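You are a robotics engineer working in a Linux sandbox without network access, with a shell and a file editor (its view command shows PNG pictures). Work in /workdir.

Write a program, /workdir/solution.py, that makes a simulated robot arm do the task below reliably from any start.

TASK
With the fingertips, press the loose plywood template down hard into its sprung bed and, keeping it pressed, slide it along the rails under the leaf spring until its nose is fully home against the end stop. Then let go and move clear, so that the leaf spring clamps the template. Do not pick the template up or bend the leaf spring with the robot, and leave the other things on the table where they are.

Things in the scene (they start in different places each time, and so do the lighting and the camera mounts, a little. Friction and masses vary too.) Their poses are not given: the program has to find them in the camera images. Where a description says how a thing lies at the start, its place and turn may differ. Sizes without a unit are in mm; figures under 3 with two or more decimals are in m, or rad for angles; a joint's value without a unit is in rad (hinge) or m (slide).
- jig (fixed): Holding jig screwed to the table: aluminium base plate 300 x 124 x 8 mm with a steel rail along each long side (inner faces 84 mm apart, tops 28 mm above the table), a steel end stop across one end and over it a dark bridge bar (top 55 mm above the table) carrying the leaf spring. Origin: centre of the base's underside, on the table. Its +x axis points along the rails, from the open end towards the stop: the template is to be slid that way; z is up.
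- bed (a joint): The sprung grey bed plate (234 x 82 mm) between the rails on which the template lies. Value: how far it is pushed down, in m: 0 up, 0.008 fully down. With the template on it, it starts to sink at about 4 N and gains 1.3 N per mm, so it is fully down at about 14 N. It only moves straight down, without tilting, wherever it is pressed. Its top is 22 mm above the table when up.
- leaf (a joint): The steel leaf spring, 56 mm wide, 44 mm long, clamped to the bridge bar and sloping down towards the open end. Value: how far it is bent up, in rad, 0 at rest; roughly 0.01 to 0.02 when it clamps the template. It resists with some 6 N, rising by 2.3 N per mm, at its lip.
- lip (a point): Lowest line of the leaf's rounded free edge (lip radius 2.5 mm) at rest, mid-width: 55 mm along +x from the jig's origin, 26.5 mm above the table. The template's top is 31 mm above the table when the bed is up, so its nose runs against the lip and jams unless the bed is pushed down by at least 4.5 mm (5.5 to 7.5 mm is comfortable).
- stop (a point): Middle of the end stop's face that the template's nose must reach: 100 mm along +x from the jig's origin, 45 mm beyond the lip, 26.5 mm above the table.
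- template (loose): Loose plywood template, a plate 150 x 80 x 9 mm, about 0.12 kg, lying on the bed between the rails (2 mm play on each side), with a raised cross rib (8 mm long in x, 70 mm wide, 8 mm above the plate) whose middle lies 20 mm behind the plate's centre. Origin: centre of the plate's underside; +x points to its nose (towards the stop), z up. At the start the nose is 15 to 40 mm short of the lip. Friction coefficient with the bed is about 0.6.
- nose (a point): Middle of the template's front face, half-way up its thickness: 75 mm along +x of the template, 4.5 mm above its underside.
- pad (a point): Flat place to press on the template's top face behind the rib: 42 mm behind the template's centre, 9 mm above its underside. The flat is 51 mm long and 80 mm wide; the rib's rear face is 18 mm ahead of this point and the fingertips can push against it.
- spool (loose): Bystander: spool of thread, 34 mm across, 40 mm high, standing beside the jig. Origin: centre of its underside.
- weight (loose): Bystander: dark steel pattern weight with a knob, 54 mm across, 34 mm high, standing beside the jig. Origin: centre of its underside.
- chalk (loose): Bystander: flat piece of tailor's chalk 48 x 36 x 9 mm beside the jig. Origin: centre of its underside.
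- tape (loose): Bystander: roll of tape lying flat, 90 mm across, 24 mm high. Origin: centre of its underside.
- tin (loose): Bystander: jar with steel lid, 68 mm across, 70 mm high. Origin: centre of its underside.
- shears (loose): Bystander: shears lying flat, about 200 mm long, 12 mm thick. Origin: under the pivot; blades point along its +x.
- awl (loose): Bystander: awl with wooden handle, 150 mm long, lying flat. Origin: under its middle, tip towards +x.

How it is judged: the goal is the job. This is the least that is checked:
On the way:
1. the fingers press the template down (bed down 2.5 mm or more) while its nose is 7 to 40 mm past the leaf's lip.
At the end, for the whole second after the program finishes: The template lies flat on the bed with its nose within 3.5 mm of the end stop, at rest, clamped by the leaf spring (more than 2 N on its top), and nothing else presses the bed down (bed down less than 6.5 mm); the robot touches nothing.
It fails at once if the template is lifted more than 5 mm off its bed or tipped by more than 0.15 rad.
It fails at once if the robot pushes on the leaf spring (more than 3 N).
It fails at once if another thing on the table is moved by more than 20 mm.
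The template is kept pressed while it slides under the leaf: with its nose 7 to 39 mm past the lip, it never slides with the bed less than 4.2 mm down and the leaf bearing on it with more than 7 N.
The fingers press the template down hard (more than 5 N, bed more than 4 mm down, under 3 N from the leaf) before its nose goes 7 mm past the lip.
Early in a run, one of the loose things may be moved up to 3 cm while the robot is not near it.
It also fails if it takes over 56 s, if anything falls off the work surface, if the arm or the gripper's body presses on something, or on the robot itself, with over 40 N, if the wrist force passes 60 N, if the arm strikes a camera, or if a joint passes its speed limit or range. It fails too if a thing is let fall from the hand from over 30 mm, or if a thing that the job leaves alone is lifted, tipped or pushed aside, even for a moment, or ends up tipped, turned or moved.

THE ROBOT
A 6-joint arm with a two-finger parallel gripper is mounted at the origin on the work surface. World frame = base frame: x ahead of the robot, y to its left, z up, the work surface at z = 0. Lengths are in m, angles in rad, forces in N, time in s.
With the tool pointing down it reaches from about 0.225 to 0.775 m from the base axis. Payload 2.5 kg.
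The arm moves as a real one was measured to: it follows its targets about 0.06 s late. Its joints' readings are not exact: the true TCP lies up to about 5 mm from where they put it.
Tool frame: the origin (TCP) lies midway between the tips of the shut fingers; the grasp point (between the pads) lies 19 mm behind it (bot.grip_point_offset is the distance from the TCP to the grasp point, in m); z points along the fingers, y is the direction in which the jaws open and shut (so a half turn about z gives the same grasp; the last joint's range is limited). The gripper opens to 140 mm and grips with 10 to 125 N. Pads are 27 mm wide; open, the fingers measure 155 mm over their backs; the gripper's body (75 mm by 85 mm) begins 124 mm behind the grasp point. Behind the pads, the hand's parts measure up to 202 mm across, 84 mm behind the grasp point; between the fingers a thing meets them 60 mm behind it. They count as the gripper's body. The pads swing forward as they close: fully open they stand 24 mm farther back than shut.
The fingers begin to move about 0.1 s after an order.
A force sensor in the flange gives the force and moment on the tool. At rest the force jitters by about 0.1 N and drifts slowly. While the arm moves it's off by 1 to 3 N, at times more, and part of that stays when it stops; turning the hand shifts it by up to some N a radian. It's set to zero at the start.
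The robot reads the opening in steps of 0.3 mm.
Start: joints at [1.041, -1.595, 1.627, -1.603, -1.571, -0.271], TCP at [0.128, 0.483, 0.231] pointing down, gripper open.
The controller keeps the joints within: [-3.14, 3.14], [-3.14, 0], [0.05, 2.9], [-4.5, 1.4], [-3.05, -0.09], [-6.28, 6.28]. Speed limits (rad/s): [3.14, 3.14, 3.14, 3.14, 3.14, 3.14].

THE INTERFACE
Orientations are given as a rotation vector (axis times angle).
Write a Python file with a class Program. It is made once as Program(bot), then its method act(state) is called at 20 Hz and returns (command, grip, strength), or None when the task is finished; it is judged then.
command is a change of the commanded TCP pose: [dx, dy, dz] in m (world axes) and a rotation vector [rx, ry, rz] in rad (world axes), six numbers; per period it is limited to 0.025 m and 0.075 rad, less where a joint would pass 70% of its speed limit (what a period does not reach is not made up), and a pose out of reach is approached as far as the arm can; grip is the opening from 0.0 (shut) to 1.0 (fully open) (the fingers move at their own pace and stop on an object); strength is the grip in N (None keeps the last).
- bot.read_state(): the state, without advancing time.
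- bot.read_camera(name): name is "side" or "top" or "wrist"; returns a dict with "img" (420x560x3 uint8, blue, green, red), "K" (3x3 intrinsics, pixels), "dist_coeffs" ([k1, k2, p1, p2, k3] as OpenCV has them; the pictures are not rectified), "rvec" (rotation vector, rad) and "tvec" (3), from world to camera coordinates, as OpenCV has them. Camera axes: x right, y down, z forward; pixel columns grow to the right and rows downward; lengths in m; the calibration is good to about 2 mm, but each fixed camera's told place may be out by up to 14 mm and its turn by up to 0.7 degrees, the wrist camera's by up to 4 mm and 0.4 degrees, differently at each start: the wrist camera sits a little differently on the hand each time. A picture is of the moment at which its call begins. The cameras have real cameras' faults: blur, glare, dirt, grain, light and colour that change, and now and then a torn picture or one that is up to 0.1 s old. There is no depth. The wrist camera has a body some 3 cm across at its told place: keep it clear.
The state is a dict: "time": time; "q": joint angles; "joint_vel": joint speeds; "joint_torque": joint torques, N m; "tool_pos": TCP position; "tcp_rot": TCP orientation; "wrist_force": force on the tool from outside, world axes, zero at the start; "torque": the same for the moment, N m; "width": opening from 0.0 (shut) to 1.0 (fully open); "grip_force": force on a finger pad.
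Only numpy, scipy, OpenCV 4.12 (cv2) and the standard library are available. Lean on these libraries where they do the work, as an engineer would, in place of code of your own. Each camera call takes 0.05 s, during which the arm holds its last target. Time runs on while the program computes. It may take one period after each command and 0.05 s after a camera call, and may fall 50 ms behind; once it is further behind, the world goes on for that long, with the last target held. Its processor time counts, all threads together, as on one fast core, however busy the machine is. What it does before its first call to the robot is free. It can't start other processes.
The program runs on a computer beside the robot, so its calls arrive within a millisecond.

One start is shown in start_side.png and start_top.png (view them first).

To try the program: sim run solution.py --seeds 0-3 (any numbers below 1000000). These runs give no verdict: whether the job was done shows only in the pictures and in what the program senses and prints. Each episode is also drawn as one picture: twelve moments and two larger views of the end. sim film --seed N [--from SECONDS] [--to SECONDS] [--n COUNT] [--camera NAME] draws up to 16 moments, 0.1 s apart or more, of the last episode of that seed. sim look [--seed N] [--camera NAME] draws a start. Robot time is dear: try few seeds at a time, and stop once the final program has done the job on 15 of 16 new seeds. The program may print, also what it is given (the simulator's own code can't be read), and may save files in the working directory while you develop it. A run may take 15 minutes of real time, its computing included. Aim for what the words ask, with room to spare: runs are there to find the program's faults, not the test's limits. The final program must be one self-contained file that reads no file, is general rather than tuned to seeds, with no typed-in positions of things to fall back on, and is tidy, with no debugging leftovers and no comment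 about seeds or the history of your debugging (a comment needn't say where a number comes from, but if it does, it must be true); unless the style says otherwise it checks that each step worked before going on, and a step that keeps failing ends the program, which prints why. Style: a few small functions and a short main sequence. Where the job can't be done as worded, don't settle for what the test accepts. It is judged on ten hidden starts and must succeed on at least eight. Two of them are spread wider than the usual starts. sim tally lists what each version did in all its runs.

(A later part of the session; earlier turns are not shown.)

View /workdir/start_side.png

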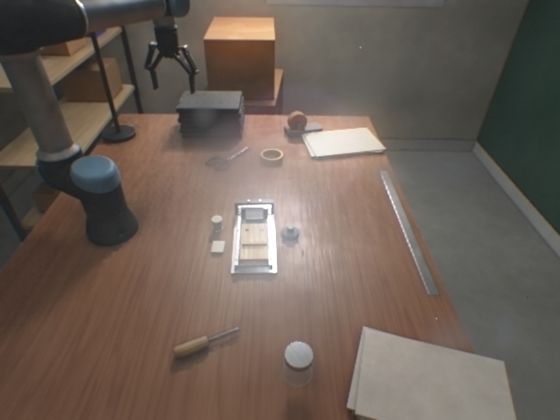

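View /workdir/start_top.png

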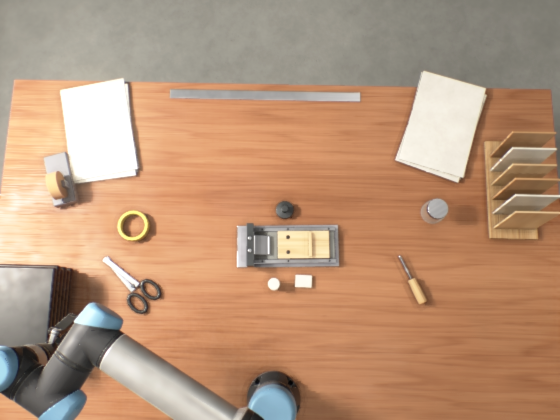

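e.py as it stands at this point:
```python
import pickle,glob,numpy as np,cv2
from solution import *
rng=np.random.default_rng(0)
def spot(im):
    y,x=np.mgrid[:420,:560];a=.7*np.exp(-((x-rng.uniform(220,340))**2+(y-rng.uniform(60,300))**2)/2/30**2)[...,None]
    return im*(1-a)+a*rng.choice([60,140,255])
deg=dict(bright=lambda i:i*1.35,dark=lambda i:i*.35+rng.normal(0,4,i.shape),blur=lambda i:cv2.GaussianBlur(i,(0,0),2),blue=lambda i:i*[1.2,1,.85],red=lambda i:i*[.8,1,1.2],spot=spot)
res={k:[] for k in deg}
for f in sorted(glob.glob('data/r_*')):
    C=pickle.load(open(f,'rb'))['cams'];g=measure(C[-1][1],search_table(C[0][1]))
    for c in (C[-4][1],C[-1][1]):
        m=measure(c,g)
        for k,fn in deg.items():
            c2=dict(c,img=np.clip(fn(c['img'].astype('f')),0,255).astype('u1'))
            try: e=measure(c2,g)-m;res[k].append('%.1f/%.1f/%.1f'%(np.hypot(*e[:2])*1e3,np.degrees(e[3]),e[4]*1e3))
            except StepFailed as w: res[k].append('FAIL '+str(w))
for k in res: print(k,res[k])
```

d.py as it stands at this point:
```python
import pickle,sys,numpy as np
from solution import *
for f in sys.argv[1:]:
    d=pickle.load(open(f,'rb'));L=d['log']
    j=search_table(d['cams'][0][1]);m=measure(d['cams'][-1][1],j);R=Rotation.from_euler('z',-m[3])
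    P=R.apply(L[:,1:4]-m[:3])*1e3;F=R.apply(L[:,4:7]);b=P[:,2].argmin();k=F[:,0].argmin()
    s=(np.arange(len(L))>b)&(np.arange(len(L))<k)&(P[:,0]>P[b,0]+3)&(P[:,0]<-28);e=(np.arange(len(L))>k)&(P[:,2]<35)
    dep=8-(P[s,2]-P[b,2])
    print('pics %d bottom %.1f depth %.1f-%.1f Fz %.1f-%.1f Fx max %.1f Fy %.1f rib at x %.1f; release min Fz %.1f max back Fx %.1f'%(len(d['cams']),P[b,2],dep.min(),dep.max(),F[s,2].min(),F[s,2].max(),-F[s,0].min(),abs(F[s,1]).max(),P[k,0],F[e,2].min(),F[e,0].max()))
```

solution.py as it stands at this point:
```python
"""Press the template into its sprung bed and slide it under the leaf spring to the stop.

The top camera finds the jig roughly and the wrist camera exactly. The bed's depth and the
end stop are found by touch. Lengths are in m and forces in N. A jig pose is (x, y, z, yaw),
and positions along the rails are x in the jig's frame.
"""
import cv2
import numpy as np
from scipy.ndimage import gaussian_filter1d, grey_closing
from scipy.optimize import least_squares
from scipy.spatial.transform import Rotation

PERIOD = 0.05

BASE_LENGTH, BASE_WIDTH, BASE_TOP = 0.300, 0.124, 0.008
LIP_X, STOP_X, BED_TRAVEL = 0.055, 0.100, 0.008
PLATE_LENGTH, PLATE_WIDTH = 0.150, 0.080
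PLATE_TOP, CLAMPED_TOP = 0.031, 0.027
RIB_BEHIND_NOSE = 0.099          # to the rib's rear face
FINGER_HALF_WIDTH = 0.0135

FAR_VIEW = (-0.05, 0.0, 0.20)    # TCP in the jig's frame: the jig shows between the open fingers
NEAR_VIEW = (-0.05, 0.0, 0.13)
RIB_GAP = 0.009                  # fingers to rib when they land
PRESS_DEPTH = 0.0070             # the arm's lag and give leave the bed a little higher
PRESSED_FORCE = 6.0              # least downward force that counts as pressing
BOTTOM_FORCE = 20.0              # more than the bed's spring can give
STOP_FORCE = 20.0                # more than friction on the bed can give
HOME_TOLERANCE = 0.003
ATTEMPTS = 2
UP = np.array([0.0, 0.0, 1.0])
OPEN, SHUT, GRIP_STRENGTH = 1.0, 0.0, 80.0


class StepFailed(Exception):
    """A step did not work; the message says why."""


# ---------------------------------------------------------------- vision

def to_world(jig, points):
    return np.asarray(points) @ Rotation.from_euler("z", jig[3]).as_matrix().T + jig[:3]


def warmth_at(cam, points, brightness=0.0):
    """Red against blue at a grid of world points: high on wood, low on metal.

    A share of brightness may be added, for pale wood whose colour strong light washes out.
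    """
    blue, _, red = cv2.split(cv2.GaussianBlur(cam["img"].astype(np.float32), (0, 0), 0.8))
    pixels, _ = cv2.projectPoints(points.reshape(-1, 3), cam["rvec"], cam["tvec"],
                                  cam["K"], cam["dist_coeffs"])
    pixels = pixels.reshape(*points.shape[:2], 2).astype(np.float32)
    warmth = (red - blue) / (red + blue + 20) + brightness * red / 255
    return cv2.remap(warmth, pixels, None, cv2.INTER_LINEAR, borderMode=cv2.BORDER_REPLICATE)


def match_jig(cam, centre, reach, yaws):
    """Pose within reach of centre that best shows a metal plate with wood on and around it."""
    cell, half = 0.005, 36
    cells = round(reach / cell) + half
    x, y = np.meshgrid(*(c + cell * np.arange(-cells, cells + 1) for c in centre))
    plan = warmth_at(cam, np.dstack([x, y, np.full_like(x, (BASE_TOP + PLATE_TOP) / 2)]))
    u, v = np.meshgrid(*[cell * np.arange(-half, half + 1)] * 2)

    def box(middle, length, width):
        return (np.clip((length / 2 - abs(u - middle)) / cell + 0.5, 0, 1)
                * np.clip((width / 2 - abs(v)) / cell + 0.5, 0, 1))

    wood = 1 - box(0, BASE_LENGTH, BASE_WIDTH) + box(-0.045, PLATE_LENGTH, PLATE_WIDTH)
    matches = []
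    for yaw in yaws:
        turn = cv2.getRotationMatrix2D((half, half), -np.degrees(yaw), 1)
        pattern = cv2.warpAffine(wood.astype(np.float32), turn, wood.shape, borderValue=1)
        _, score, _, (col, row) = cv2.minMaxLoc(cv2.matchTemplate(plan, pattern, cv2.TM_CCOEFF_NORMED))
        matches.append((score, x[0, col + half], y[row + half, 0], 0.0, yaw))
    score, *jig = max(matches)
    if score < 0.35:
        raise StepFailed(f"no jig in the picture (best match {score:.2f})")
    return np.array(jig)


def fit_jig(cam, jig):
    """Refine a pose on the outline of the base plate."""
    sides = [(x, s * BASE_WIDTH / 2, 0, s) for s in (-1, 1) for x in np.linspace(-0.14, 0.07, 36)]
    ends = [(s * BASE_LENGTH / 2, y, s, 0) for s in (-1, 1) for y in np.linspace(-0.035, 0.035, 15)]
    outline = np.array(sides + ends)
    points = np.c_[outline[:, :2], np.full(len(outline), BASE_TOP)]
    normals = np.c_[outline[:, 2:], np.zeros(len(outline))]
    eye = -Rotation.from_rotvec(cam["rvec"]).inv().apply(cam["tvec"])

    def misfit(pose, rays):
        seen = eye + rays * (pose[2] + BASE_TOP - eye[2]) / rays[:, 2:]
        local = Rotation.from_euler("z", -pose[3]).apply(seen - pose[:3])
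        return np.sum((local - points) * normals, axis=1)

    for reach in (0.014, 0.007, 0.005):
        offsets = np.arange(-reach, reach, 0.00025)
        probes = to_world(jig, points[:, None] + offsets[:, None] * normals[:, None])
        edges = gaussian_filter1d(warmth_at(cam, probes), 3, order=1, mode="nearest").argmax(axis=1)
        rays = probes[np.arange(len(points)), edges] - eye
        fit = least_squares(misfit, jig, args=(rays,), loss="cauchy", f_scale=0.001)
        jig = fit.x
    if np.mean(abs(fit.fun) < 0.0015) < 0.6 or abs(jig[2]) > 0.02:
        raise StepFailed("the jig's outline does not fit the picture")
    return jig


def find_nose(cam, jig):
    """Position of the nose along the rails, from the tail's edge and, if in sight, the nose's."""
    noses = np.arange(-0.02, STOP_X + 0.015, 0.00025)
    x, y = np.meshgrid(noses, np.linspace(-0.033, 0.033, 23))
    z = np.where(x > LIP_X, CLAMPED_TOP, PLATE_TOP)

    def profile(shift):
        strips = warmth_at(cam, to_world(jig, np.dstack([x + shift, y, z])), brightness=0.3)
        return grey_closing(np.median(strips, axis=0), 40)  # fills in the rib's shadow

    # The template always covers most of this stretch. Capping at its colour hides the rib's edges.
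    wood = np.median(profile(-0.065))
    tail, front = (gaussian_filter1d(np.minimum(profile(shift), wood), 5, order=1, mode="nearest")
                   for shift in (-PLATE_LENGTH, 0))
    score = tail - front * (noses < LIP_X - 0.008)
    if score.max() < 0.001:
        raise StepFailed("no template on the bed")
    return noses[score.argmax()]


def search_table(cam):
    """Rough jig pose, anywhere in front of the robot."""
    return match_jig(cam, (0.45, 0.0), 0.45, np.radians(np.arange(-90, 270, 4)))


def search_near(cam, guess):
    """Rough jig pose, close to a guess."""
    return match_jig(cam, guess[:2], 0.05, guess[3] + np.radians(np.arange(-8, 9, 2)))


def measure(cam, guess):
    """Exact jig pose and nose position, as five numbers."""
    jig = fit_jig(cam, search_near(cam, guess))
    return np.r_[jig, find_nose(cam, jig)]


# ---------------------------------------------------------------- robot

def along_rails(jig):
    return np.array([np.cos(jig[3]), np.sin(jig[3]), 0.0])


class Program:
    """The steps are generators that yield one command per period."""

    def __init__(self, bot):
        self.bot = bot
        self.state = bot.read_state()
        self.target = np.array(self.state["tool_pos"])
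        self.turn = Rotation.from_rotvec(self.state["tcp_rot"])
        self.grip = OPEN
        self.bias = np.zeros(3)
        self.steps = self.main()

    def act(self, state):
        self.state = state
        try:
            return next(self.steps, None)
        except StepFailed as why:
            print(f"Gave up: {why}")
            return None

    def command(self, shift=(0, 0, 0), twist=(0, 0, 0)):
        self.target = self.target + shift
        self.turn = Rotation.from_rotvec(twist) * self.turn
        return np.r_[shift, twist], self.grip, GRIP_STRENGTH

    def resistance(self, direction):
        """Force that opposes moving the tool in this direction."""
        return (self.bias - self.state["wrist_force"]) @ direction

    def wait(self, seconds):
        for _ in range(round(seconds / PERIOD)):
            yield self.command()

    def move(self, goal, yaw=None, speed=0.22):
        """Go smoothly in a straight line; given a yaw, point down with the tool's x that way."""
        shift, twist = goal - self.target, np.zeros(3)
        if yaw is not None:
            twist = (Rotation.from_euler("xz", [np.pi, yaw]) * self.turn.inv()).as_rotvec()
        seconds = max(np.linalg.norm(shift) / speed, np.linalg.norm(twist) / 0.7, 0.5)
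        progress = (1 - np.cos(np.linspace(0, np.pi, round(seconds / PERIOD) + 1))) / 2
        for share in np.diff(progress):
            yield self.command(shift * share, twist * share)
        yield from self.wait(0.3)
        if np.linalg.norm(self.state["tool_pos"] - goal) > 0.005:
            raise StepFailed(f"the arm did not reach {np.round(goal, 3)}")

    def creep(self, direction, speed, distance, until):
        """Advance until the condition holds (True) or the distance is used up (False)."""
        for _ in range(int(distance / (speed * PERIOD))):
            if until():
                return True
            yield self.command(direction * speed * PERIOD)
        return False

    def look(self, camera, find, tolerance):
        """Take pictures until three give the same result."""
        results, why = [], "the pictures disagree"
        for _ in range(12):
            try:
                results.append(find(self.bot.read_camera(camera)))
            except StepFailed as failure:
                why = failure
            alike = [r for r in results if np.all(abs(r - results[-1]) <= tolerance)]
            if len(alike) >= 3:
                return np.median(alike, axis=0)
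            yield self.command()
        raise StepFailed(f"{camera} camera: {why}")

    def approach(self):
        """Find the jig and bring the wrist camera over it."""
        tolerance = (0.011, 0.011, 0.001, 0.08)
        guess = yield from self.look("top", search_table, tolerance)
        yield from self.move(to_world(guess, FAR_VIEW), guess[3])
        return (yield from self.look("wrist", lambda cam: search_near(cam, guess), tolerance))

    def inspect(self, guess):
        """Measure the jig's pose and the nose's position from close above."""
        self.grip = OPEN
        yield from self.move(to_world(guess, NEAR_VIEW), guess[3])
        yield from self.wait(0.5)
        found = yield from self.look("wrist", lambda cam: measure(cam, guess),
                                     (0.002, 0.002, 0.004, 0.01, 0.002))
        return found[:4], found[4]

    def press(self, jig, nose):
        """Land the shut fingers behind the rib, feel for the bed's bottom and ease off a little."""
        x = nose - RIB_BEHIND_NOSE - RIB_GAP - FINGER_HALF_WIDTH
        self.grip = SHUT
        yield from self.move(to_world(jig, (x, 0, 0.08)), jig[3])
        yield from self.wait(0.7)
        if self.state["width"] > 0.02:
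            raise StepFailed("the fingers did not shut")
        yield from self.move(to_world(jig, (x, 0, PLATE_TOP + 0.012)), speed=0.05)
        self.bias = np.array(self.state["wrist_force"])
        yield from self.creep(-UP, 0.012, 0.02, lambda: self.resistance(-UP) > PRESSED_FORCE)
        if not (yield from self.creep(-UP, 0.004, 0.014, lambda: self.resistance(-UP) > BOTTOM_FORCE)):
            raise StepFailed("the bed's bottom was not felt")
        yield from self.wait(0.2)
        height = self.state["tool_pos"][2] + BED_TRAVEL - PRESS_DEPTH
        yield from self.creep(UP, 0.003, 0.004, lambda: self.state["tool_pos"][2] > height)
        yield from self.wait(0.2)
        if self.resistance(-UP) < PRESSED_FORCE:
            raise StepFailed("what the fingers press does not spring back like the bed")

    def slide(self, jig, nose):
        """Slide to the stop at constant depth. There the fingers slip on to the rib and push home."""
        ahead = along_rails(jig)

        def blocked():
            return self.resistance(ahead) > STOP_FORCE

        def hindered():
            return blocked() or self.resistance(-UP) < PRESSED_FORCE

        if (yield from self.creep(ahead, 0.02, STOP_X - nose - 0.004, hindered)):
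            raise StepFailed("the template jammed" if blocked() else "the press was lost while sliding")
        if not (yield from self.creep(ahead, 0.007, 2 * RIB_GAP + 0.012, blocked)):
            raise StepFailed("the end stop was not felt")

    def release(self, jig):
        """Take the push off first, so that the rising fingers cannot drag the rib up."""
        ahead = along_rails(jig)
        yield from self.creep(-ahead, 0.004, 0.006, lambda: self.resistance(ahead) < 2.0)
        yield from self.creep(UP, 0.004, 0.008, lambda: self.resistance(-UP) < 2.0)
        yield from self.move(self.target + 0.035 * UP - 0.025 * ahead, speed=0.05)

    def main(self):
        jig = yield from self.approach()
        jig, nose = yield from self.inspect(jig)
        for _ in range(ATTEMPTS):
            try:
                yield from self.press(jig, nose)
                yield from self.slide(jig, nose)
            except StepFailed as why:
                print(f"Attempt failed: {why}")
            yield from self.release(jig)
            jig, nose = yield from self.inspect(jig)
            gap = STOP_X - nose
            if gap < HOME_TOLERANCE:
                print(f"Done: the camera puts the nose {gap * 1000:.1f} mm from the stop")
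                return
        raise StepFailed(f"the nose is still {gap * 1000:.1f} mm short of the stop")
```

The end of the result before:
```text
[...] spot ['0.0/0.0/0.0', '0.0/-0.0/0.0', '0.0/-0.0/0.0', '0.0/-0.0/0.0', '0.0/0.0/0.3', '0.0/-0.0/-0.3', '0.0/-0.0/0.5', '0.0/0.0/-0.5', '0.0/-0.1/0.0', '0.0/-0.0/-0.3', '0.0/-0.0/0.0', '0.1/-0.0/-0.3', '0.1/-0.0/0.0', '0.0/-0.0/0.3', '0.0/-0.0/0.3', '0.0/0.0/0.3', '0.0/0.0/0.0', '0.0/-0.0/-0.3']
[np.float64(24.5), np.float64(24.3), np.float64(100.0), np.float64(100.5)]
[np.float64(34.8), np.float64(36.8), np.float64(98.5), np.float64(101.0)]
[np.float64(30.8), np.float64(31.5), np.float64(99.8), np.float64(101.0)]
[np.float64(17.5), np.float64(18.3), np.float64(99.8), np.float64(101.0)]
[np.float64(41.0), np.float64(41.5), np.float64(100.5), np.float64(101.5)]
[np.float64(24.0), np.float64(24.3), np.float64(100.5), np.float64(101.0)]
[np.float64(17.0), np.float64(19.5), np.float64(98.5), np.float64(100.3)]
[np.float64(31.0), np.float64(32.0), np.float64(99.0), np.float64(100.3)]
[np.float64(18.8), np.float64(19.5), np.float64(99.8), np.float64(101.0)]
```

```bash
cd /workdir; python3 - <<'E'
import pickle,glob,old,solution as S,numpy as np
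for f in [sorted(glob.glob('data/r_*'))[i] for i in (1,6)]:
    C=pickle.load(open(f,'rb'))['cams'];g=S.measure(C[-1][1],S.search_table(C[0][1]))[:4]
    im=C[-1][1]['img'];print(im[200:220,260:300].mean((0,1)),im[245:270,260:300].mean((0,1)))
    for k in(1,1.05,1.1,1.15,1.25):
      o=[]
      for i in(-4,-1):
        c=dict(C[i][1]);c['img']=np.clip(c['img']*float(k),0,255).astype('u1')
        for M in(old,S):
            try:o.append(round(1e3*float(M.find_nose(c,g)),1))
            except Exception: o.append('F')
      print(k,o)
E
```

```text
[206.57375 218.42375 217.37125] [243.303 245.971 243.46 ]
1 [34.8, 36.8, 98.5, 101.0]
1.05 [34.0, 36.8, 98.3, 100.8]
1.1 ['F', 44.5, 'F', 'F']
1.15 ['F', 44.8, 'F', 'F']
1.25 ['F', 45.0, 'F', 'F']
[195.9825  208.09875 207.275  ] [200.509 202.535 195.869]
1 [17.0, 19.5, 98.5, 100.3]
1.05 [16.8, 19.5, 98.3, 100.3]
1.1 ['F', 19.8, 18.5, 100.0]
1.15 ['F', 19.8, 18.5, 100.0]
1.25 ['F', 19.5, 18.5, 100.0]
```

```bash
cd /workdir; python3 - <<'E'
s=open('solution.py').read()
a=s.index('def find_nose');b=s.index('def search_table')
s=s[:a]+'''def find_nose(cam, jig):
    """Position of the nose along the rails, from the template's tail, nose and two dark dots."""
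    noses = np.arange(-0.02, STOP_X + 0.015, 0.00025)

    def profile(behind_nose, across):
        x, y = np.meshgrid(noses - behind_nose, across)
        z = np.broadcast_to(np.where(noses > LIP_X, CLAMPED_TOP, PLATE_TOP), x.shape)
        return np.median(warmth_at(cam, to_world(jig, np.dstack([x, y, z])), brightness=0.3), axis=0)

    width = np.linspace(-0.033, 0.033, 23)
    wood = np.median(profile(0.065, width))  # the template always covers most of this stretch

    def rise(behind_nose):
        without_rib = np.minimum(grey_closing(profile(behind_nose, width), 40), wood)
        return gaussian_filter1d(without_rib, 5, order=1, mode="nearest")

    dots = profile(DOTS_BEHIND_NOSE, [-0.008, 0, 0.008]) - profile(DOTS_BEHIND_NOSE, [-DOTS_Y, DOTS_Y])
    nose_in_sight = noses < LIP_X - 0.008
    score = rise(PLATE_LENGTH) - rise(0) * nose_in_sight + 0.04 * gaussian_filter1d(dots, 16)
    if score.max() < 0.002:
        raise StepFailed("no template seen on the bed")
    return noses[score.argmax()]


'''+s[b:]
s=s.replace("FINGER_HALF_WIDTH =","DOTS_BEHIND_NOSE, DOTS_Y = 0.030, 0.022\nFINGER_HALF_WIDTH =").replace("HOME_TOLERANCE = 0.003","HOME_TOLERANCE = 0.002")
open('solution.py','w').write(s)
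E
python3 e.py; python3 - <<'E'
import pickle,glob,old,solution as S
for f in sorted(glob.glob('data/r_*')):
    C=pickle.load(open(f,'rb'))['cams'];g=S.measure(C[-1][1],S.search_table(C[0][1]))[:4]
    print([round(1e3*float(M.find_nose(C[i][1],g)),1) for i in(-4,-1) for M in(old,S)])
E
```

```text
bright ['0.0/0.0/0.3', '0.0/-0.0/-0.8', 'FAIL no template seen on the bed', 'FAIL no template seen on the bed', '0.2/0.0/-0.5', '0.0/-0.0/-0.5', '0.0/0.0/0.0', '0.0/-0.0/-0.3', '0.1/-0.0/0.3', '0.1/-0.0/-0.5', '0.0/0.0/0.0', '0.0/0.0/-0.3', '0.1/-0.0/-0.8', 'FAIL no template seen on the bed', '0.2/0.0/-0.8', '0.2/0.0/-0.5', '0.1/-0.0/0.0', '0.1/-0.0/0.0']
dark ['0.1/0.0/0.3', '0.1/-0.0/-0.3', '0.1/-0.0/-0.8', '0.1/-0.0/-0.5', '0.1/0.0/-0.2', '0.0/0.0/-0.5', '0.2/-0.1/0.3', '0.1/0.0/-0.5', '0.1/-0.0/0.0', '0.1/0.1/-0.5', '0.1/-0.0/0.0', '0.1/-0.1/-0.3', '0.1/0.0/0.3', '0.0/0.0/-0.5', '0.0/-0.0/-0.3', '0.1/0.0/-0.5', '0.0/0.0/-0.3', '0.0/-0.0/-0.8']
blur ['0.3/-0.1/0.5', '0.1/-0.0/-0.3', '0.3/-0.0/0.8', '0.3/0.0/1.5', '0.1/-0.1/0.0', '0.1/-0.1/-0.3', '0.3/0.1/1.3', '0.1/0.1/-0.3', '0.1/0.0/0.3', '0.1/-0.0/0.3', '0.0/-0.0/0.5', '0.1/-0.0/0.0', '0.1/-0.0/0.8', '0.2/-0.0/0.5', '0.2/0.0/0.3', '0.2/0.0/0.0', '0.0/-0.1/0.8', '0.2/-0.0/-0.3']
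blue ['0.0/0.0/0.0', '0.0/0.0/0.0', '0.2/0.0/0.3', '0.1/0.0/1.0', '0.1/0.0/0.0', '0.1/0.0/-0.3', '0.0/-0.0/0.0', '0.1/-0.0/-0.3', '0.1/-0.0/0.0', '0.1/-0.0/0.0', '0.0/0.0/0.0', '0.0/0.0/-0.3', '0.1/0.0/-0.3', '0.2/0.0/0.0', '0.3/-0.0/-0.3', '0.4/-0.0/-0.3', '0.2/-0.0/-0.3', '0.1/-0.0/-0.3']
red ['0.0/-0.0/0.0', '0.0/-0.0/-0.3', 'FAIL no template seen on the bed', 'FAIL no template seen on the bed', '0.1/-0.0/0.0', '0.1/0.0/-0.3', '0.1/0.0/0.0', '0.1/-0.0/0.0', '0.1/-0.0/0.0', '0.0/0.0/-0.3', '0.0/0.0/0.0', '0.0/0.0/0.0', '0.1/-0.0/25.3', 'FAIL no template seen on the bed', '0.1/0.0/0.0', '0.1/0.0/0.0', '0.1/0.0/0.0', '0.1/-0.0/-0.3']
spot ['0.0/0.0/0.0', '0.0/-0.0/0.0', '0.0/-0.0/0.0', '0.0/-0.0/0.3', '0.0/0.0/0.3', '0.0/-0.0/-0.3', '0.0/-0.0/0.5', '0.0/0.0/-0.5', '0.0/-0.1/0.0', '0.0/-0.0/-0.3', '0.0/-0.0/0.0', '0.1/-0.0/-0.3', '0.1/-0.0/0.0', '0.0/-0.0/0.3', '0.0/-0.0/0.3', '0.0/0.0/0.3', '0.0/0.0/0.0', '0.0/-0.0/-0.3']
[24.5, 24.3, 100.0, 100.5]
[34.8, 36.8, 98.5, 101.0]
[30.8, 31.5, 99.8, 101.0]
[17.5, 18.3, 99.8, 101.0]
[41.0, 41.5, 100.5, 101.5]
[24.0, 24.3, 100.5, 101.0]
[17.0, 19.3, 98.5, 100.3]
[31.0, 32.0, 99.0, 100.3]
[18.8, 19.5, 99.8, 101.0]
```

```bash
cd /workdir; sed -i 's/score.max() < 0.002/score.max() < 0.001/; s/0.04 \* gaussian_filter1d(dots/0.1 * gaussian_filter1d(dots/' solution.py; python3 e.py | cut -c1-420; cat solution.py wrap.txt > dbg.py; sim run dbg.py --seeds 200-207 | tee o.txt | grep -v drawn;  python3 d.py $(grep -o '/workdir/data/r_.*pkl' o.txt)
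```

```text
bright ['0.0/0.0/0.3', '0.0/-0.0/-0.8', '0.2/-0.0/0.3', 'FAIL no template seen on the bed', '0.2/0.0/-0.2', '0.0/-0.0/-0.5', '0.0/0.0/0.0', '0.0/-0.0/-0.3', '0.1/-0.0/0.3', '0.1/-0.0/-0.5', '0.0/0.0/0.0', '0.0/0.0/-0.3', '0.1/-0.0/-0.8', 'FAIL no template seen on the bed', '0.2/0.0/-0.8', '0.2/0.0/-0.5', '0.1/-0.0/0.3', '0.1/-0.0/0.0']
dark ['0.1/0.0/0.3', '0.1/-0.0/-0.3', '0.1/-0.0/-0.8', '0.1/-0.0/-0.5', '0.1/0.0/-0.2', '0.0/0.0/-0.5', '0.2/-0.1/0.3', '0.1/0.0/-0.5', '0.1/-0.0/0.0', '0.1/0.1/-0.5', '0.1/-0.0/0.0', '0.1/-0.1/-0.3', '0.1/0.0/0.3', '0.0/0.0/-0.5', '0.0/-0.0/-0.3', '0.1/0.0/-0.5', '0.0/0.0/0.0', '0.0/-0.0/-0.8']
blur ['0.3/-0.1/0.5', '0.1/-0.0/-0.3', '0.3/-0.0/0.8', '0.3/0.0/1.5', '0.1/-0.1/0.0', '0.1/-0.1/-0.3', '0.3/0.1/1.0', '0.1/0.1/-0.3', '0.1/0.0/0.3', '0.1/-0.0/0.3', '0.0/-0.0/0.5', '0.1/-0.0/0.0', '0.1/-0.0/0.5', '0.2/-0.0/0.5', '0.2/0.0/0.3', '0.2/0.0/0.0', '0.0/-0.1/1.0', '0.2/-0.0/-0.3']
blue ['0.0/0.0/0.0', '0.0/0.0/0.0', '0.2/0.0/0.3', '0.1/0.0/1.0', '0.1/0.0/0.0', '0.1/0.0/-0.3', '0.0/-0.0/0.0', '0.1/-0.0/-0.3', '0.1/-0.0/0.0', '0.1/-0.0/0.0', '0.0/0.0/0.0', '0.0/0.0/-0.3', '0.1/0.0/-0.3', '0.2/0.0/0.0', '0.3/-0.0/-0.3', '0.4/-0.0/-0.3', '0.2/-0.0/0.0', '0.1/-0.0/-0.3']
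red ['0.0/-0.0/0.0', '0.0/-0.0/-0.3', '0.0/-0.0/0.5', 'FAIL no template seen on the bed', '0.1/-0.0/0.0', '0.1/0.0/-0.3', '0.1/0.0/-0.3', '0.1/-0.0/0.0', '0.1/-0.0/0.0', '0.0/0.0/-0.3', '0.0/0.0/0.0', '0.0/0.0/0.0', '0.1/-0.0/-0.8', '0.1/-0.0/-107.5', '0.1/0.0/0.0', '0.1/0.0/0.0', '0.1/0.0/0.3', '0.1/-0.0/-0.3']
spot ['0.0/0.0/0.0', '0.0/-0.0/0.0', '0.0/-0.0/0.0', '0.0/-0.0/0.3', '0.0/0.0/0.3', '0.0/-0.0/-0.3', '0.0/-0.0/0.5', '0.0/0.0/-0.5', '0.0/-0.1/0.0', '0.0/-0.0/-0.3', '0.0/-0.0/0.0', '0.1/-0.0/-0.3', '0.1/-0.0/0.0', '0.0/-0.0/0.3', '0.0/-0.0/0.3', '0.0/0.0/0.3', '0.0/0.0/0.0', '0.0/-0.0/-0.3']
seed 200: ran (22.65 s, 0.05 s of it while the program computed)
  peaks (forces smoothed over 0.04 s; joint_speed as a share of its limit): {'wrist_N': 28.56, 'joint_speed': 0.27}
  printed:
    Done: the camera puts the nose -0.5 mm from the stop
    /workdir/data/r_1799220502421.pkl
seed 201: ran (23.51 s, 0.06 s of it while the program computed)
  peaks (forces smoothed over 0.04 s; joint_speed as a share of its limit): {'wrist_N': 23.1, 'joint_speed': 0.3}
  printed:
    Done: the camera puts the nose -1.0 mm from the stop
    /workdir/data/r_1799220500427.pkl
seed 202: ran (24.25 s, 0.05 s of it while the program computed)
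  peaks (forces smoothed over 0.04 s; joint_speed as a share of its limit): {'wrist_N': 23.01, 'joint_speed': 0.4}
  printed:
    Done: the camera puts the nose -1.0 mm from the stop
    /workdir/data/r_1799220502561.pkl
seed 203: ran (24.75 s, 0.05 s of it while the program computed)
  peaks (forces smoothed over 0.04 s; joint_speed as a share of its limit): {'wrist_N': 24.45, 'joint_speed': 0.26}
  printed:
    Done: the camera puts the nose -1.0 mm from the stop
    /workdir/data/r_1799220502538.pkl
seed 204: ran (24.3 s)
  peaks (forces smoothed over 0.04 s; joint_speed as a share of its limit): {'wrist_N': 25.68, 'joint_speed': 0.24}
  printed:
    Done: the camera puts the nose -1.3 mm from the stop
    /workdir/data/r_1799220528069.pkl
seed 205: ran (24.8 s, 0.05 s of it while the program computed)
  peaks (forces smoothed over 0.04 s; joint_speed as a share of its limit): {'wrist_N': 24.14, 'joint_speed': 0.25}
  printed:
    Done: the camera puts the nose -1.0 mm from the stop
    /workdir/data/r_1799220530362.pkl
seed 206: ran (23.55 s)
  peaks (forces smoothed over 0.04 s; joint_speed as a share of its limit): {'wrist_N': 24.58, 'joint_speed': 0.27}
  printed:
    Done: the camera puts the nose -1.3 mm from the stop
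    /workdir/data/r_1799220529898.pkl
seed 207: ran (22.65 s)
  peaks (forces smoothed over 0.04 s; joint_speed as a share of its limit): {'wrist_N': 23.22, 'joint_speed': 0.4}
  printed:
    Done: the camera puts the nose -0.3 mm from the stop
    /workdir/data/r_1799220529580.pkl
8 run
pics 12 bottom 22.8 depth 6.7-6.7 Fz 11.3-13.4 Fx max 4.4 Fy 1.1 rib at x -12.2; release min Fz -1.3 max back Fx 1.2
pics 12 bottom 23.1 depth 6.7-6.7 Fz 11.5-13.6 Fx max 4.6 Fy 1.6 rib at x -10.5; release min Fz -0.7 max back Fx 0.4
pics 12 bottom 22.9 depth 6.4-6.5 Fz 10.7-12.5 Fx max 5.6 Fy 2.4 rib at x -8.2; release min Fz -0.8 max back Fx 0.4
pics 12 bottom 25.7 depth 6.5-6.5 Fz 11.3-13.2 Fx max 4.7 Fy 1.6 rib at x -10.6; release min Fz -1.6 max back Fx 1.8
pics 12 bottom 22.8 depth 6.5-6.6 Fz 11.6-13.5 Fx max 4.6 Fy 1.4 rib at x -9.7; release min Fz -0.3 max back Fx 1.9
pics 12 bottom 19.7 depth 6.7-6.7 Fz 11.3-13.8 Fx max 5.4 Fy 1.4 rib at x -13.6; release min Fz -1.1 max back Fx 1.2
pics 12 bottom 22.3 depth 6.6-6.7 Fz 10.9-12.9 Fx max 4.9 Fy 1.1 rib at x -12.1; release min Fz -1.9 max back Fx 1.4
pics 12 bottom 21.4 depth 6.6-6.7 Fz 11.3-13.4 Fx max 4.3 Fy 1.5 rib at x -14.4; release min Fz -0.9 max back Fx 1.3
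```

```bash
cd /workdir; sim run solution.py --seeds 208-215 | grep -v -e drawn -e printed; python3 - <<'E'
import glob,cv2,numpy as np
I=[cv2.imread(glob.glob(f'pics/film_*_{s}.png')[-1])[675:1035,130:470] for s in range(200,216)]
I+= [I[0]*0]*2
cv2.imwrite('m.png',np.vstack([np.hstack(I[i:i+6]) for i in(0,6,12)]))
E
sim tally; cat solution.py
```

View /workdir/m.png

```text
seed 208: ran (23.72 s, 0.07 s of it while the program computed)
  peaks (forces smoothed over 0.04 s; joint_speed as a share of its limit): {'wrist_N': 24.04, 'joint_speed': 0.28}
    Done: the camera puts the nose -0.8 mm from the stop
seed 209: ran (24.37 s, 0.07 s of it while the program computed)
  peaks (forces smoothed over 0.04 s; joint_speed as a share of its limit): {'wrist_N': 27.32, 'joint_speed': 0.24}
    Done: the camera puts the nose -0.5 mm from the stop
seed 210: ran (24.57 s, 0.07 s of it while the program computed)
  peaks (forces smoothed over 0.04 s; joint_speed as a share of its limit): {'wrist_N': 23.4, 'joint_speed': 0.39}
    Done: the camera puts the nose -1.3 mm from the stop
seed 211: ran (23.42 s, 0.07 s of it while the program computed)
  peaks (forces smoothed over 0.04 s; joint_speed as a share of its limit): {'wrist_N': 23.55, 'joint_speed': 0.37}
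    Done: the camera puts the nose -1.0 mm from the stop
seed 212: ran (25.45 s)
  peaks (forces smoothed over 0.04 s; joint_speed as a share of its limit): {'wrist_N': 22.08, 'joint_speed': 0.32}
    Done: the camera puts the nose -2.0 mm from the stop
seed 213: ran (23.4 s)
  peaks (forces smoothed over 0.04 s; joint_speed as a share of its limit): {'wrist_N': 25.06, 'joint_speed': 0.29}
    Done: the camera puts the nose -0.5 mm from the stop
seed 214: ran (23.9 s)
  peaks (forces smoothed over 0.04 s; joint_speed as a share of its limit): {'wrist_N': 22.46, 'joint_speed': 0.39}
    Done: the camera puts the nose 0.5 mm from the stop
seed 215: ran (24.6 s)
  peaks (forces smoothed over 0.04 s; joint_speed as a share of its limit): {'wrist_N': 23.19, 'joint_speed': 0.34}
    Done: the camera puts the nose -1.5 mm from the stop
8 run
version 1, grab.py: 8 runs, on seeds 0-7; peak wrist force 0 N, highest fall 0 mm, largest shift of a thing to be left alone 0 mm
version 2, look.py: 4 runs, on seeds 0-3; peak wrist force 3 N, highest fall 0 mm, largest shift of a thing to be left alone 0 mm
version 3, dbg.py: 2 runs, on seeds 0-1; peak wrist force 28 N, highest fall 5 mm, largest shift of a thing to be left alone 0 mm
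version 4, dbg.py: 3 runs, on seeds 4-6; peak wrist force 28 N, highest fall 0 mm, largest shift of a thing to be left alone 0 mm
version 5, dbg.py: 4 runs, on seeds 124-127; peak wrist force 25 N, highest fall 0 mm, largest shift of a thing to be left alone 0 mm
version 6, retry.py: 1 runs, on seeds 7; peak wrist force 27 N, highest fall 0 mm, largest shift of a thing to be left alone 0 mm
version 7, dbg.py: 8 runs, on seeds 200-207; peak wrist force 29 N, highest fall 0 mm, largest shift of a thing to be left alone 0 mm
version 8, solution.py as it stands: 8 runs, on seeds 208-215; peak wrist force 27 N, highest fall 0 mm, largest shift of a thing to be left alone 0 mm
"""Press the template into its sprung bed and slide it under the leaf spring to the stop.

The top camera finds the jig roughly and the wrist camera exactly. The bed's depth and the
end stop are found by touch. Lengths are in m and forces in N. A jig pose is (x, y, z, yaw),
and positions along the rails are x in the jig's frame.
"""
import cv2
import numpy as np
from scipy.ndimage import gaussian_filter1d, grey_closing
from scipy.optimize import least_squares
from scipy.spatial.transform import Rotation

PERIOD = 0.05

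BASE_LENGTH, BASE_WIDTH, BASE_TOP = 0.300, 0.124, 0.008
LIP_X, STOP_X, BED_TRAVEL = 0.055, 0.100, 0.008
PLATE_LENGTH, PLATE_WIDTH = 0.150, 0.080
PLATE_TOP, CLAMPED_TOP = 0.031, 0.027
RIB_BEHIND_NOSE = 0.099          # to the rib's rear face
DOTS_BEHIND_NOSE, DOTS_Y = 0.030, 0.022
FINGER_HALF_WIDTH = 0.0135

FAR_VIEW = (-0.05, 0.0, 0.20)    # TCP in the jig's frame: the jig shows between the open fingers
NEAR_VIEW = (-0.05, 0.0, 0.13)
RIB_GAP = 0.009                  # fingers to rib when they land
PRESS_DEPTH = 0.0070             # the arm's lag and give leave the bed a little higher
PRESSED_FORCE = 6.0              # least downward force that counts as pressing
BOTTOM_FORCE = 20.0              # more than the bed's spring can give
STOP_FORCE = 20.0                # more than friction on the bed can give
HOME_TOLERANCE = 0.002
ATTEMPTS = 2
UP = np.array([0.0, 0.0, 1.0])
OPEN, SHUT, GRIP_STRENGTH = 1.0, 0.0, 80.0


class StepFailed(Exception):
    """A step did not work; the message says why."""


# ---------------------------------------------------------------- vision

def to_world(jig, points):
    return np.asarray(points) @ Rotation.from_euler("z", jig[3]).as_matrix().T + jig[:3]


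def warmth_at(cam, points, brightness=0.0):
    """Red against blue at a grid of world points: high on wood, low on metal.

    A share of brightness may be added, for pale wood whose colour strong light washes out.
    """
    blue, _, red = cv2.split(cv2.GaussianBlur(cam["img"].astype(np.float32), (0, 0), 0.8))
    pixels, _ = cv2.projectPoints(points.reshape(-1, 3), cam["rvec"], cam["tvec"],
                                  cam["K"], cam["dist_coeffs"])
    pixels = pixels.reshape(*points.shape[:2], 2).astype(np.float32)
    warmth = (red - blue) / (red + blue + 20) + brightness * red / 255
    return cv2.remap(warmth, pixels, None, cv2.INTER_LINEAR, borderMode=cv2.BORDER_REPLICATE)


def match_jig(cam, centre, reach, yaws):
    """Pose within reach of centre that best shows a metal plate with wood on and around it."""
    cell, half = 0.005, 36
    cells = round(reach / cell) + half
    x, y = np.meshgrid(*(c + cell * np.arange(-cells, cells + 1) for c in centre))
    plan = warmth_at(cam, np.dstack([x, y, np.full_like(x, (BASE_TOP + PLATE_TOP) / 2)]))
    u, v = np.meshgrid(*[cell * np.arange(-half, half + 1)] * 2)

    def box(middle, length, width):
        return (np.clip((length / 2 - abs(u - middle)) / cell + 0.5, 0, 1)
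                * np.clip((width / 2 - abs(v)) / cell + 0.5, 0, 1))

    wood = 1 - box(0, BASE_LENGTH, BASE_WIDTH) + box(-0.045, PLATE_LENGTH, PLATE_WIDTH)
    matches = []
    for yaw in yaws:
        turn = cv2.getRotationMatrix2D((half, half), -np.degrees(yaw), 1)
        pattern = cv2.warpAffine(wood.astype(np.float32), turn, wood.shape, borderValue=1)
        _, score, _, (col, row) = cv2.minMaxLoc(cv2.matchTemplate(plan, pattern, cv2.TM_CCOEFF_NORMED))
        matches.append((score, x[0, col + half], y[row + half, 0], 0.0, yaw))
    score, *jig = max(matches)
    if score < 0.35:
        raise StepFailed(f"no jig in the picture (best match {score:.2f})")
    return np.array(jig)


def fit_jig(cam, jig):
    """Refine a pose on the outline of the base plate."""
    sides = [(x, s * BASE_WIDTH / 2, 0, s) for s in (-1, 1) for x in np.linspace(-0.14, 0.07, 36)]
    ends = [(s * BASE_LENGTH / 2, y, s, 0) for s in (-1, 1) for y in np.linspace(-0.035, 0.035, 15)]
    outline = np.array(sides + ends)
    points = np.c_[outline[:, :2], np.full(len(outline), BASE_TOP)]
    normals = np.c_[outline[:, 2:], np.zeros(len(outline))]
    eye = -Rotation.from_rotvec(cam["rvec"]).inv().apply(cam["tvec"])

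    def misfit(pose, rays):
        seen = eye + rays * (pose[2] + BASE_TOP - eye[2]) / rays[:, 2:]
        local = Rotation.from_euler("z", -pose[3]).apply(seen - pose[:3])
        return np.sum((local - points) * normals, axis=1)

    for reach in (0.014, 0.007, 0.005):
        offsets = np.arange(-reach, reach, 0.00025)
        probes = to_world(jig, points[:, None] + offsets[:, None] * normals[:, None])
        edges = gaussian_filter1d(warmth_at(cam, probes), 3, order=1, mode="nearest").argmax(axis=1)
        rays = probes[np.arange(len(points)), edges] - eye
        fit = least_squares(misfit, jig, args=(rays,), loss="cauchy", f_scale=0.001)
        jig = fit.x
    if np.mean(abs(fit.fun) < 0.0015) < 0.6 or abs(jig[2]) > 0.02:
        raise StepFailed("the jig's outline does not fit the picture")
    return jig


def find_nose(cam, jig):
    """Position of the nose along the rails, from the template's tail, nose and two dark dots."""
    noses = np.arange(-0.02, STOP_X + 0.015, 0.00025)

    def profile(behind_nose, across):
        x, y = np.meshgrid(noses - behind_nose, across)
        z = np.broadcast_to(np.where(noses > LIP_X, CLAMPED_TOP, PLATE_TOP), x.shape)
        return np.median(warmth_at(cam, to_world(jig, np.dstack([x, y, z])), brightness=0.3), axis=0)

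    width = np.linspace(-0.033, 0.033, 23)
    wood = np.median(profile(0.065, width))  # the template always covers most of this stretch

    def rise(behind_nose):
        without_rib = np.minimum(grey_closing(profile(behind_nose, width), 40), wood)
        return gaussian_filter1d(without_rib, 5, order=1, mode="nearest")

    dots = profile(DOTS_BEHIND_NOSE, [-0.008, 0, 0.008]) - profile(DOTS_BEHIND_NOSE, [-DOTS_Y, DOTS_Y])
    nose_in_sight = noses < LIP_X - 0.008
    score = rise(PLATE_LENGTH) - rise(0) * nose_in_sight + 0.1 * gaussian_filter1d(dots, 16)
    if score.max() < 0.001:
        raise StepFailed("no template seen on the bed")
    return noses[score.argmax()]


def search_table(cam):
    """Rough jig pose, anywhere in front of the robot."""
    return match_jig(cam, (0.45, 0.0), 0.45, np.radians(np.arange(-90, 270, 4)))


def search_near(cam, guess):
    """Rough jig pose, close to a guess."""
    return match_jig(cam, guess[:2], 0.05, guess[3] + np.radians(np.arange(-8, 9, 2)))


def measure(cam, guess):
    """Exact jig pose and nose position, as five numbers."""
    jig = fit_jig(cam, search_near(cam, guess))
    return np.r_[jig, find_nose(cam, jig)]


# ---------------------------------------------------------------- robot

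def along_rails(jig):
    return np.array([np.cos(jig[3]), np.sin(jig[3]), 0.0])


class Program:
    """The steps are generators that yield one command per period."""

    def __init__(self, bot):
        self.bot = bot
        self.state = bot.read_state()
        self.target = np.array(self.state["tool_pos"])
        self.turn = Rotation.from_rotvec(self.state["tcp_rot"])
        self.grip = OPEN
        self.bias = np.zeros(3)
        self.steps = self.main()

    def act(self, state):
        self.state = state
        try:
            return next(self.steps, None)
        except StepFailed as why:
            print(f"Gave up: {why}")
            return None

    def command(self, shift=(0, 0, 0), twist=(0, 0, 0)):
        self.target = self.target + shift
        self.turn = Rotation.from_rotvec(twist) * self.turn
        return np.r_[shift, twist], self.grip, GRIP_STRENGTH

    def resistance(self, direction):
        """Force that opposes moving the tool in this direction."""
        return (self.bias - self.state["wrist_force"]) @ direction

    def wait(self, seconds):
        for _ in range(round(seconds / PERIOD)):
            yield self.command()

    def move(self, goal, yaw=None, speed=0.22):
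        """Go smoothly in a straight line; given a yaw, point down with the tool's x that way."""
        shift, twist = goal - self.target, np.zeros(3)
        if yaw is not None:
            twist = (Rotation.from_euler("xz", [np.pi, yaw]) * self.turn.inv()).as_rotvec()
        seconds = max(np.linalg.norm(shift) / speed, np.linalg.norm(twist) / 0.7, 0.5)
        progress = (1 - np.cos(np.linspace(0, np.pi, round(seconds / PERIOD) + 1))) / 2
        for share in np.diff(progress):
            yield self.command(shift * share, twist * share)
        yield from self.wait(0.3)
        if np.linalg.norm(self.state["tool_pos"] - goal) > 0.005:
            raise StepFailed(f"the arm did not reach {np.round(goal, 3)}")

    def creep(self, direction, speed, distance, until):
        """Advance until the condition holds (True) or the distance is used up (False)."""
        for _ in range(int(distance / (speed * PERIOD))):
            if until():
                return True
            yield self.command(direction * speed * PERIOD)
        return False

    def look(self, camera, find, tolerance):
        """Take pictures until three give the same result."""
        results, why = [], "the pictures disagree"
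        for _ in range(12):
            try:
                results.append(find(self.bot.read_camera(camera)))
            except StepFailed as failure:
                why = failure
            alike = [r for r in results if np.all(abs(r - results[-1]) <= tolerance)]
            if len(alike) >= 3:
                return np.median(alike, axis=0)
            yield self.command()
        raise StepFailed(f"{camera} camera: {why}")

    def approach(self):
        """Find the jig and bring the wrist camera over it."""
        tolerance = (0.011, 0.011, 0.001, 0.08)
        guess = yield from self.look("top", search_table, tolerance)
        yield from self.move(to_world(guess, FAR_VIEW), guess[3])
        return (yield from self.look("wrist", lambda cam: search_near(cam, guess), tolerance))

    def inspect(self, guess):
        """Measure the jig's pose and the nose's position from close above."""
        self.grip = OPEN
        yield from self.move(to_world(guess, NEAR_VIEW), guess[3])
        yield from self.wait(0.5)
        found = yield from self.look("wrist", lambda cam: measure(cam, guess),
                                     (0.002, 0.002, 0.004, 0.01, 0.002))
        return found[:4], found[4]

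    def press(self, jig, nose):
        """Land the shut fingers behind the rib, feel for the bed's bottom and ease off a little."""
        x = nose - RIB_BEHIND_NOSE - RIB_GAP - FINGER_HALF_WIDTH
        self.grip = SHUT
        yield from self.move(to_world(jig, (x, 0, 0.08)), jig[3])
        yield from self.wait(0.7)
        if self.state["width"] > 0.02:
            raise StepFailed("the fingers did not shut")
        yield from self.move(to_world(jig, (x, 0, PLATE_TOP + 0.012)), speed=0.05)
        self.bias = np.array(self.state["wrist_force"])
        yield from self.creep(-UP, 0.012, 0.02, lambda: self.resistance(-UP) > PRESSED_FORCE)
        if not (yield from self.creep(-UP, 0.004, 0.014, lambda: self.resistance(-UP) > BOTTOM_FORCE)):
            raise StepFailed("the bed's bottom was not felt")
        yield from self.wait(0.2)
        height = self.state["tool_pos"][2] + BED_TRAVEL - PRESS_DEPTH
        yield from self.creep(UP, 0.003, 0.004, lambda: self.state["tool_pos"][2] > height)
        yield from self.wait(0.2)
        if self.resistance(-UP) < PRESSED_FORCE:
            raise StepFailed("what the fingers press does not spring back like the bed")

    def slide(self, jig, nose):
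        """Slide to the stop at constant depth. There the fingers slip on to the rib and push home."""
        ahead = along_rails(jig)

        def blocked():
            return self.resistance(ahead) > STOP_FORCE

        def hindered():
            return blocked() or self.resistance(-UP) < PRESSED_FORCE

        if (yield from self.creep(ahead, 0.02, STOP_X - nose - 0.004, hindered)):
            raise StepFailed("the template jammed" if blocked() else "the press was lost while sliding")
        if not (yield from self.creep(ahead, 0.007, 2 * RIB_GAP + 0.012, blocked)):
            raise StepFailed("the end stop was not felt")

    def release(self, jig):
        """Take the push off first, so that the rising fingers cannot drag the rib up."""
        ahead = along_rails(jig)
        yield from self.creep(-ahead, 0.004, 0.006, lambda: self.resistance(ahead) < 2.0)
        yield from self.creep(UP, 0.004, 0.008, lambda: self.resistance(-UP) < 2.0)
        yield from self.move(self.target + 0.035 * UP - 0.025 * ahead, speed=0.05)

    def main(self):
        jig = yield from self.approach()
        jig, nose = yield from self.inspect(jig)
        for _ in range(ATTEMPTS):
            try:
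                yield from self.press(jig, nose)
                yield from self.slide(jig, nose)
            except StepFailed as why:
                print(f"Attempt failed: {why}")
            yield from self.release(jig)
            jig, nose = yield from self.inspect(jig)
            gap = STOP_X - nose
            if gap < HOME_TOLERANCE:
                print(f"Done: the camera puts the nose {gap * 1000:.1f} mm from the stop")
                return
        raise StepFailed(f"the nose is still {gap * 1000:.1f} mm short of the stop")
```

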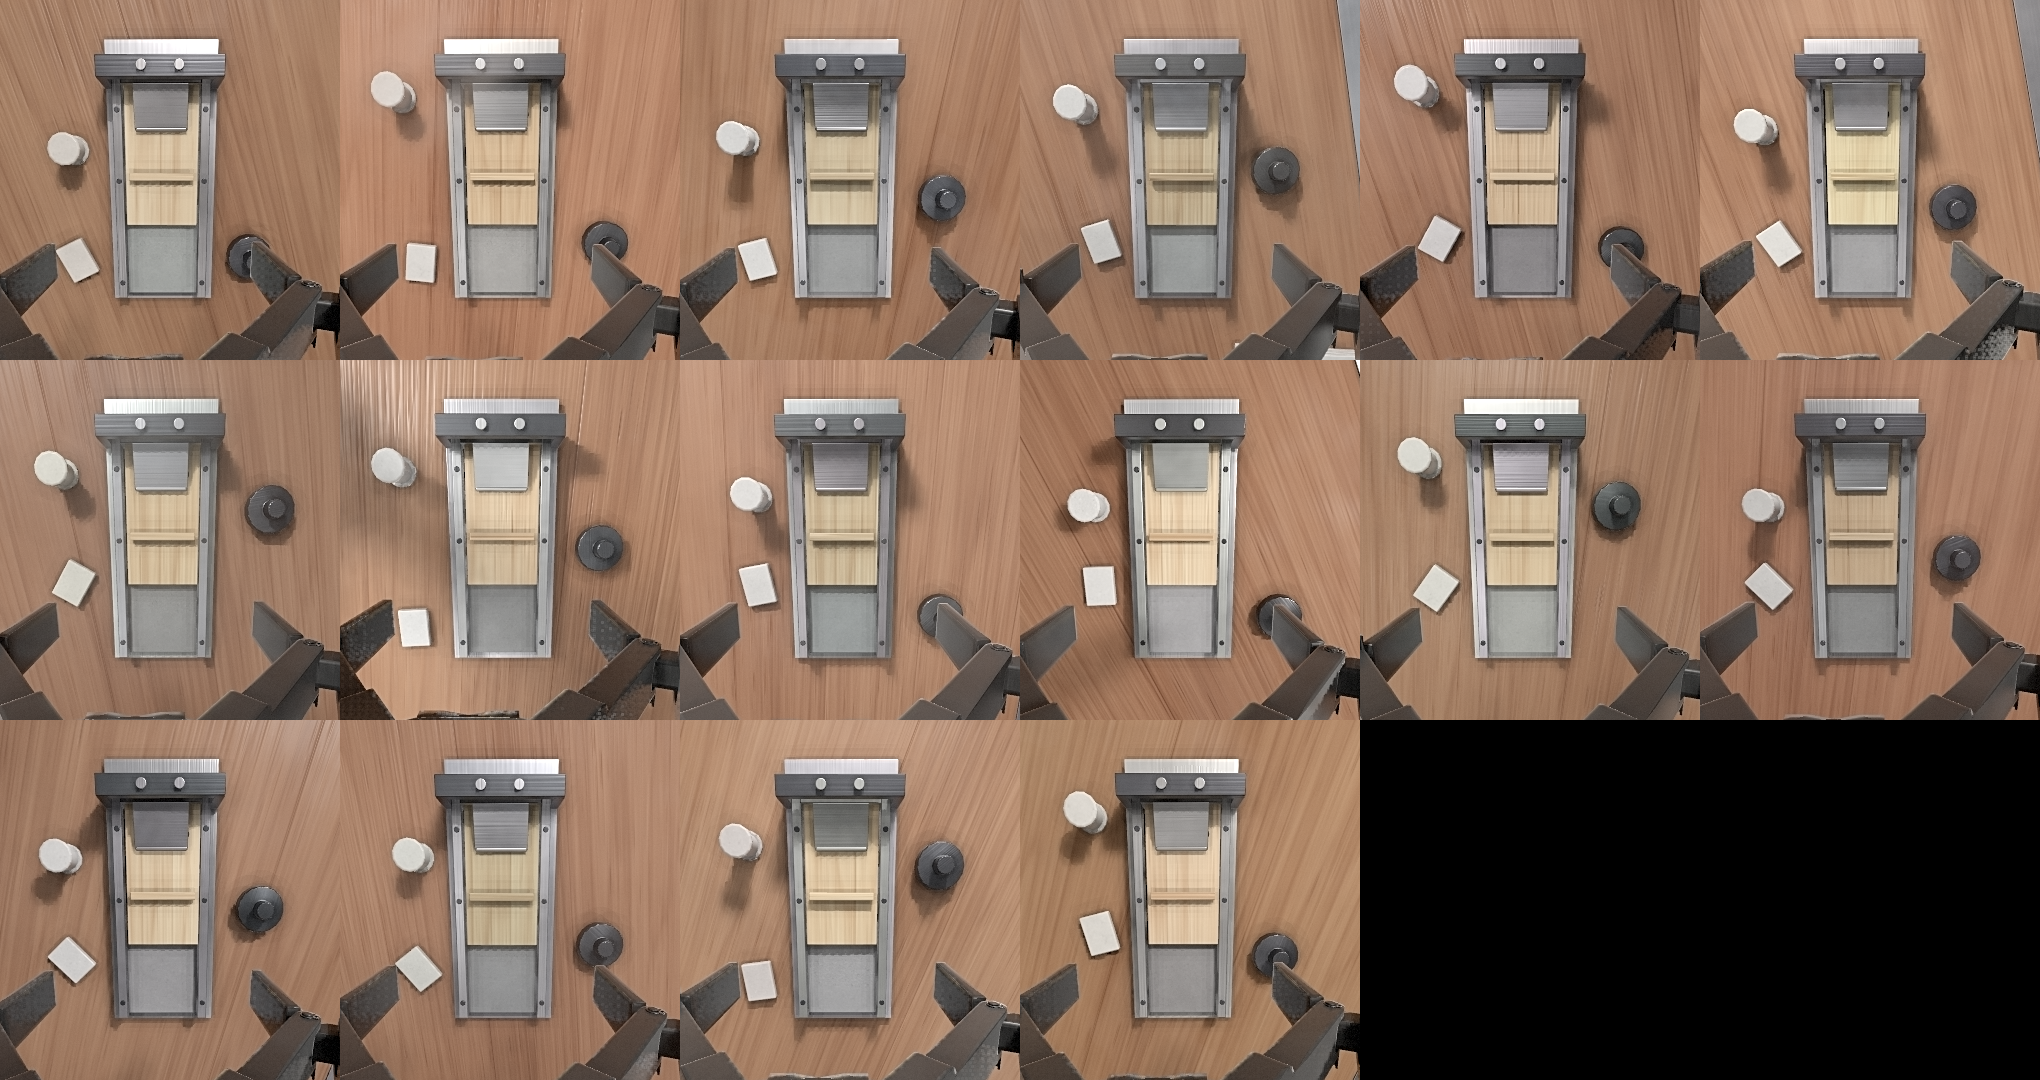

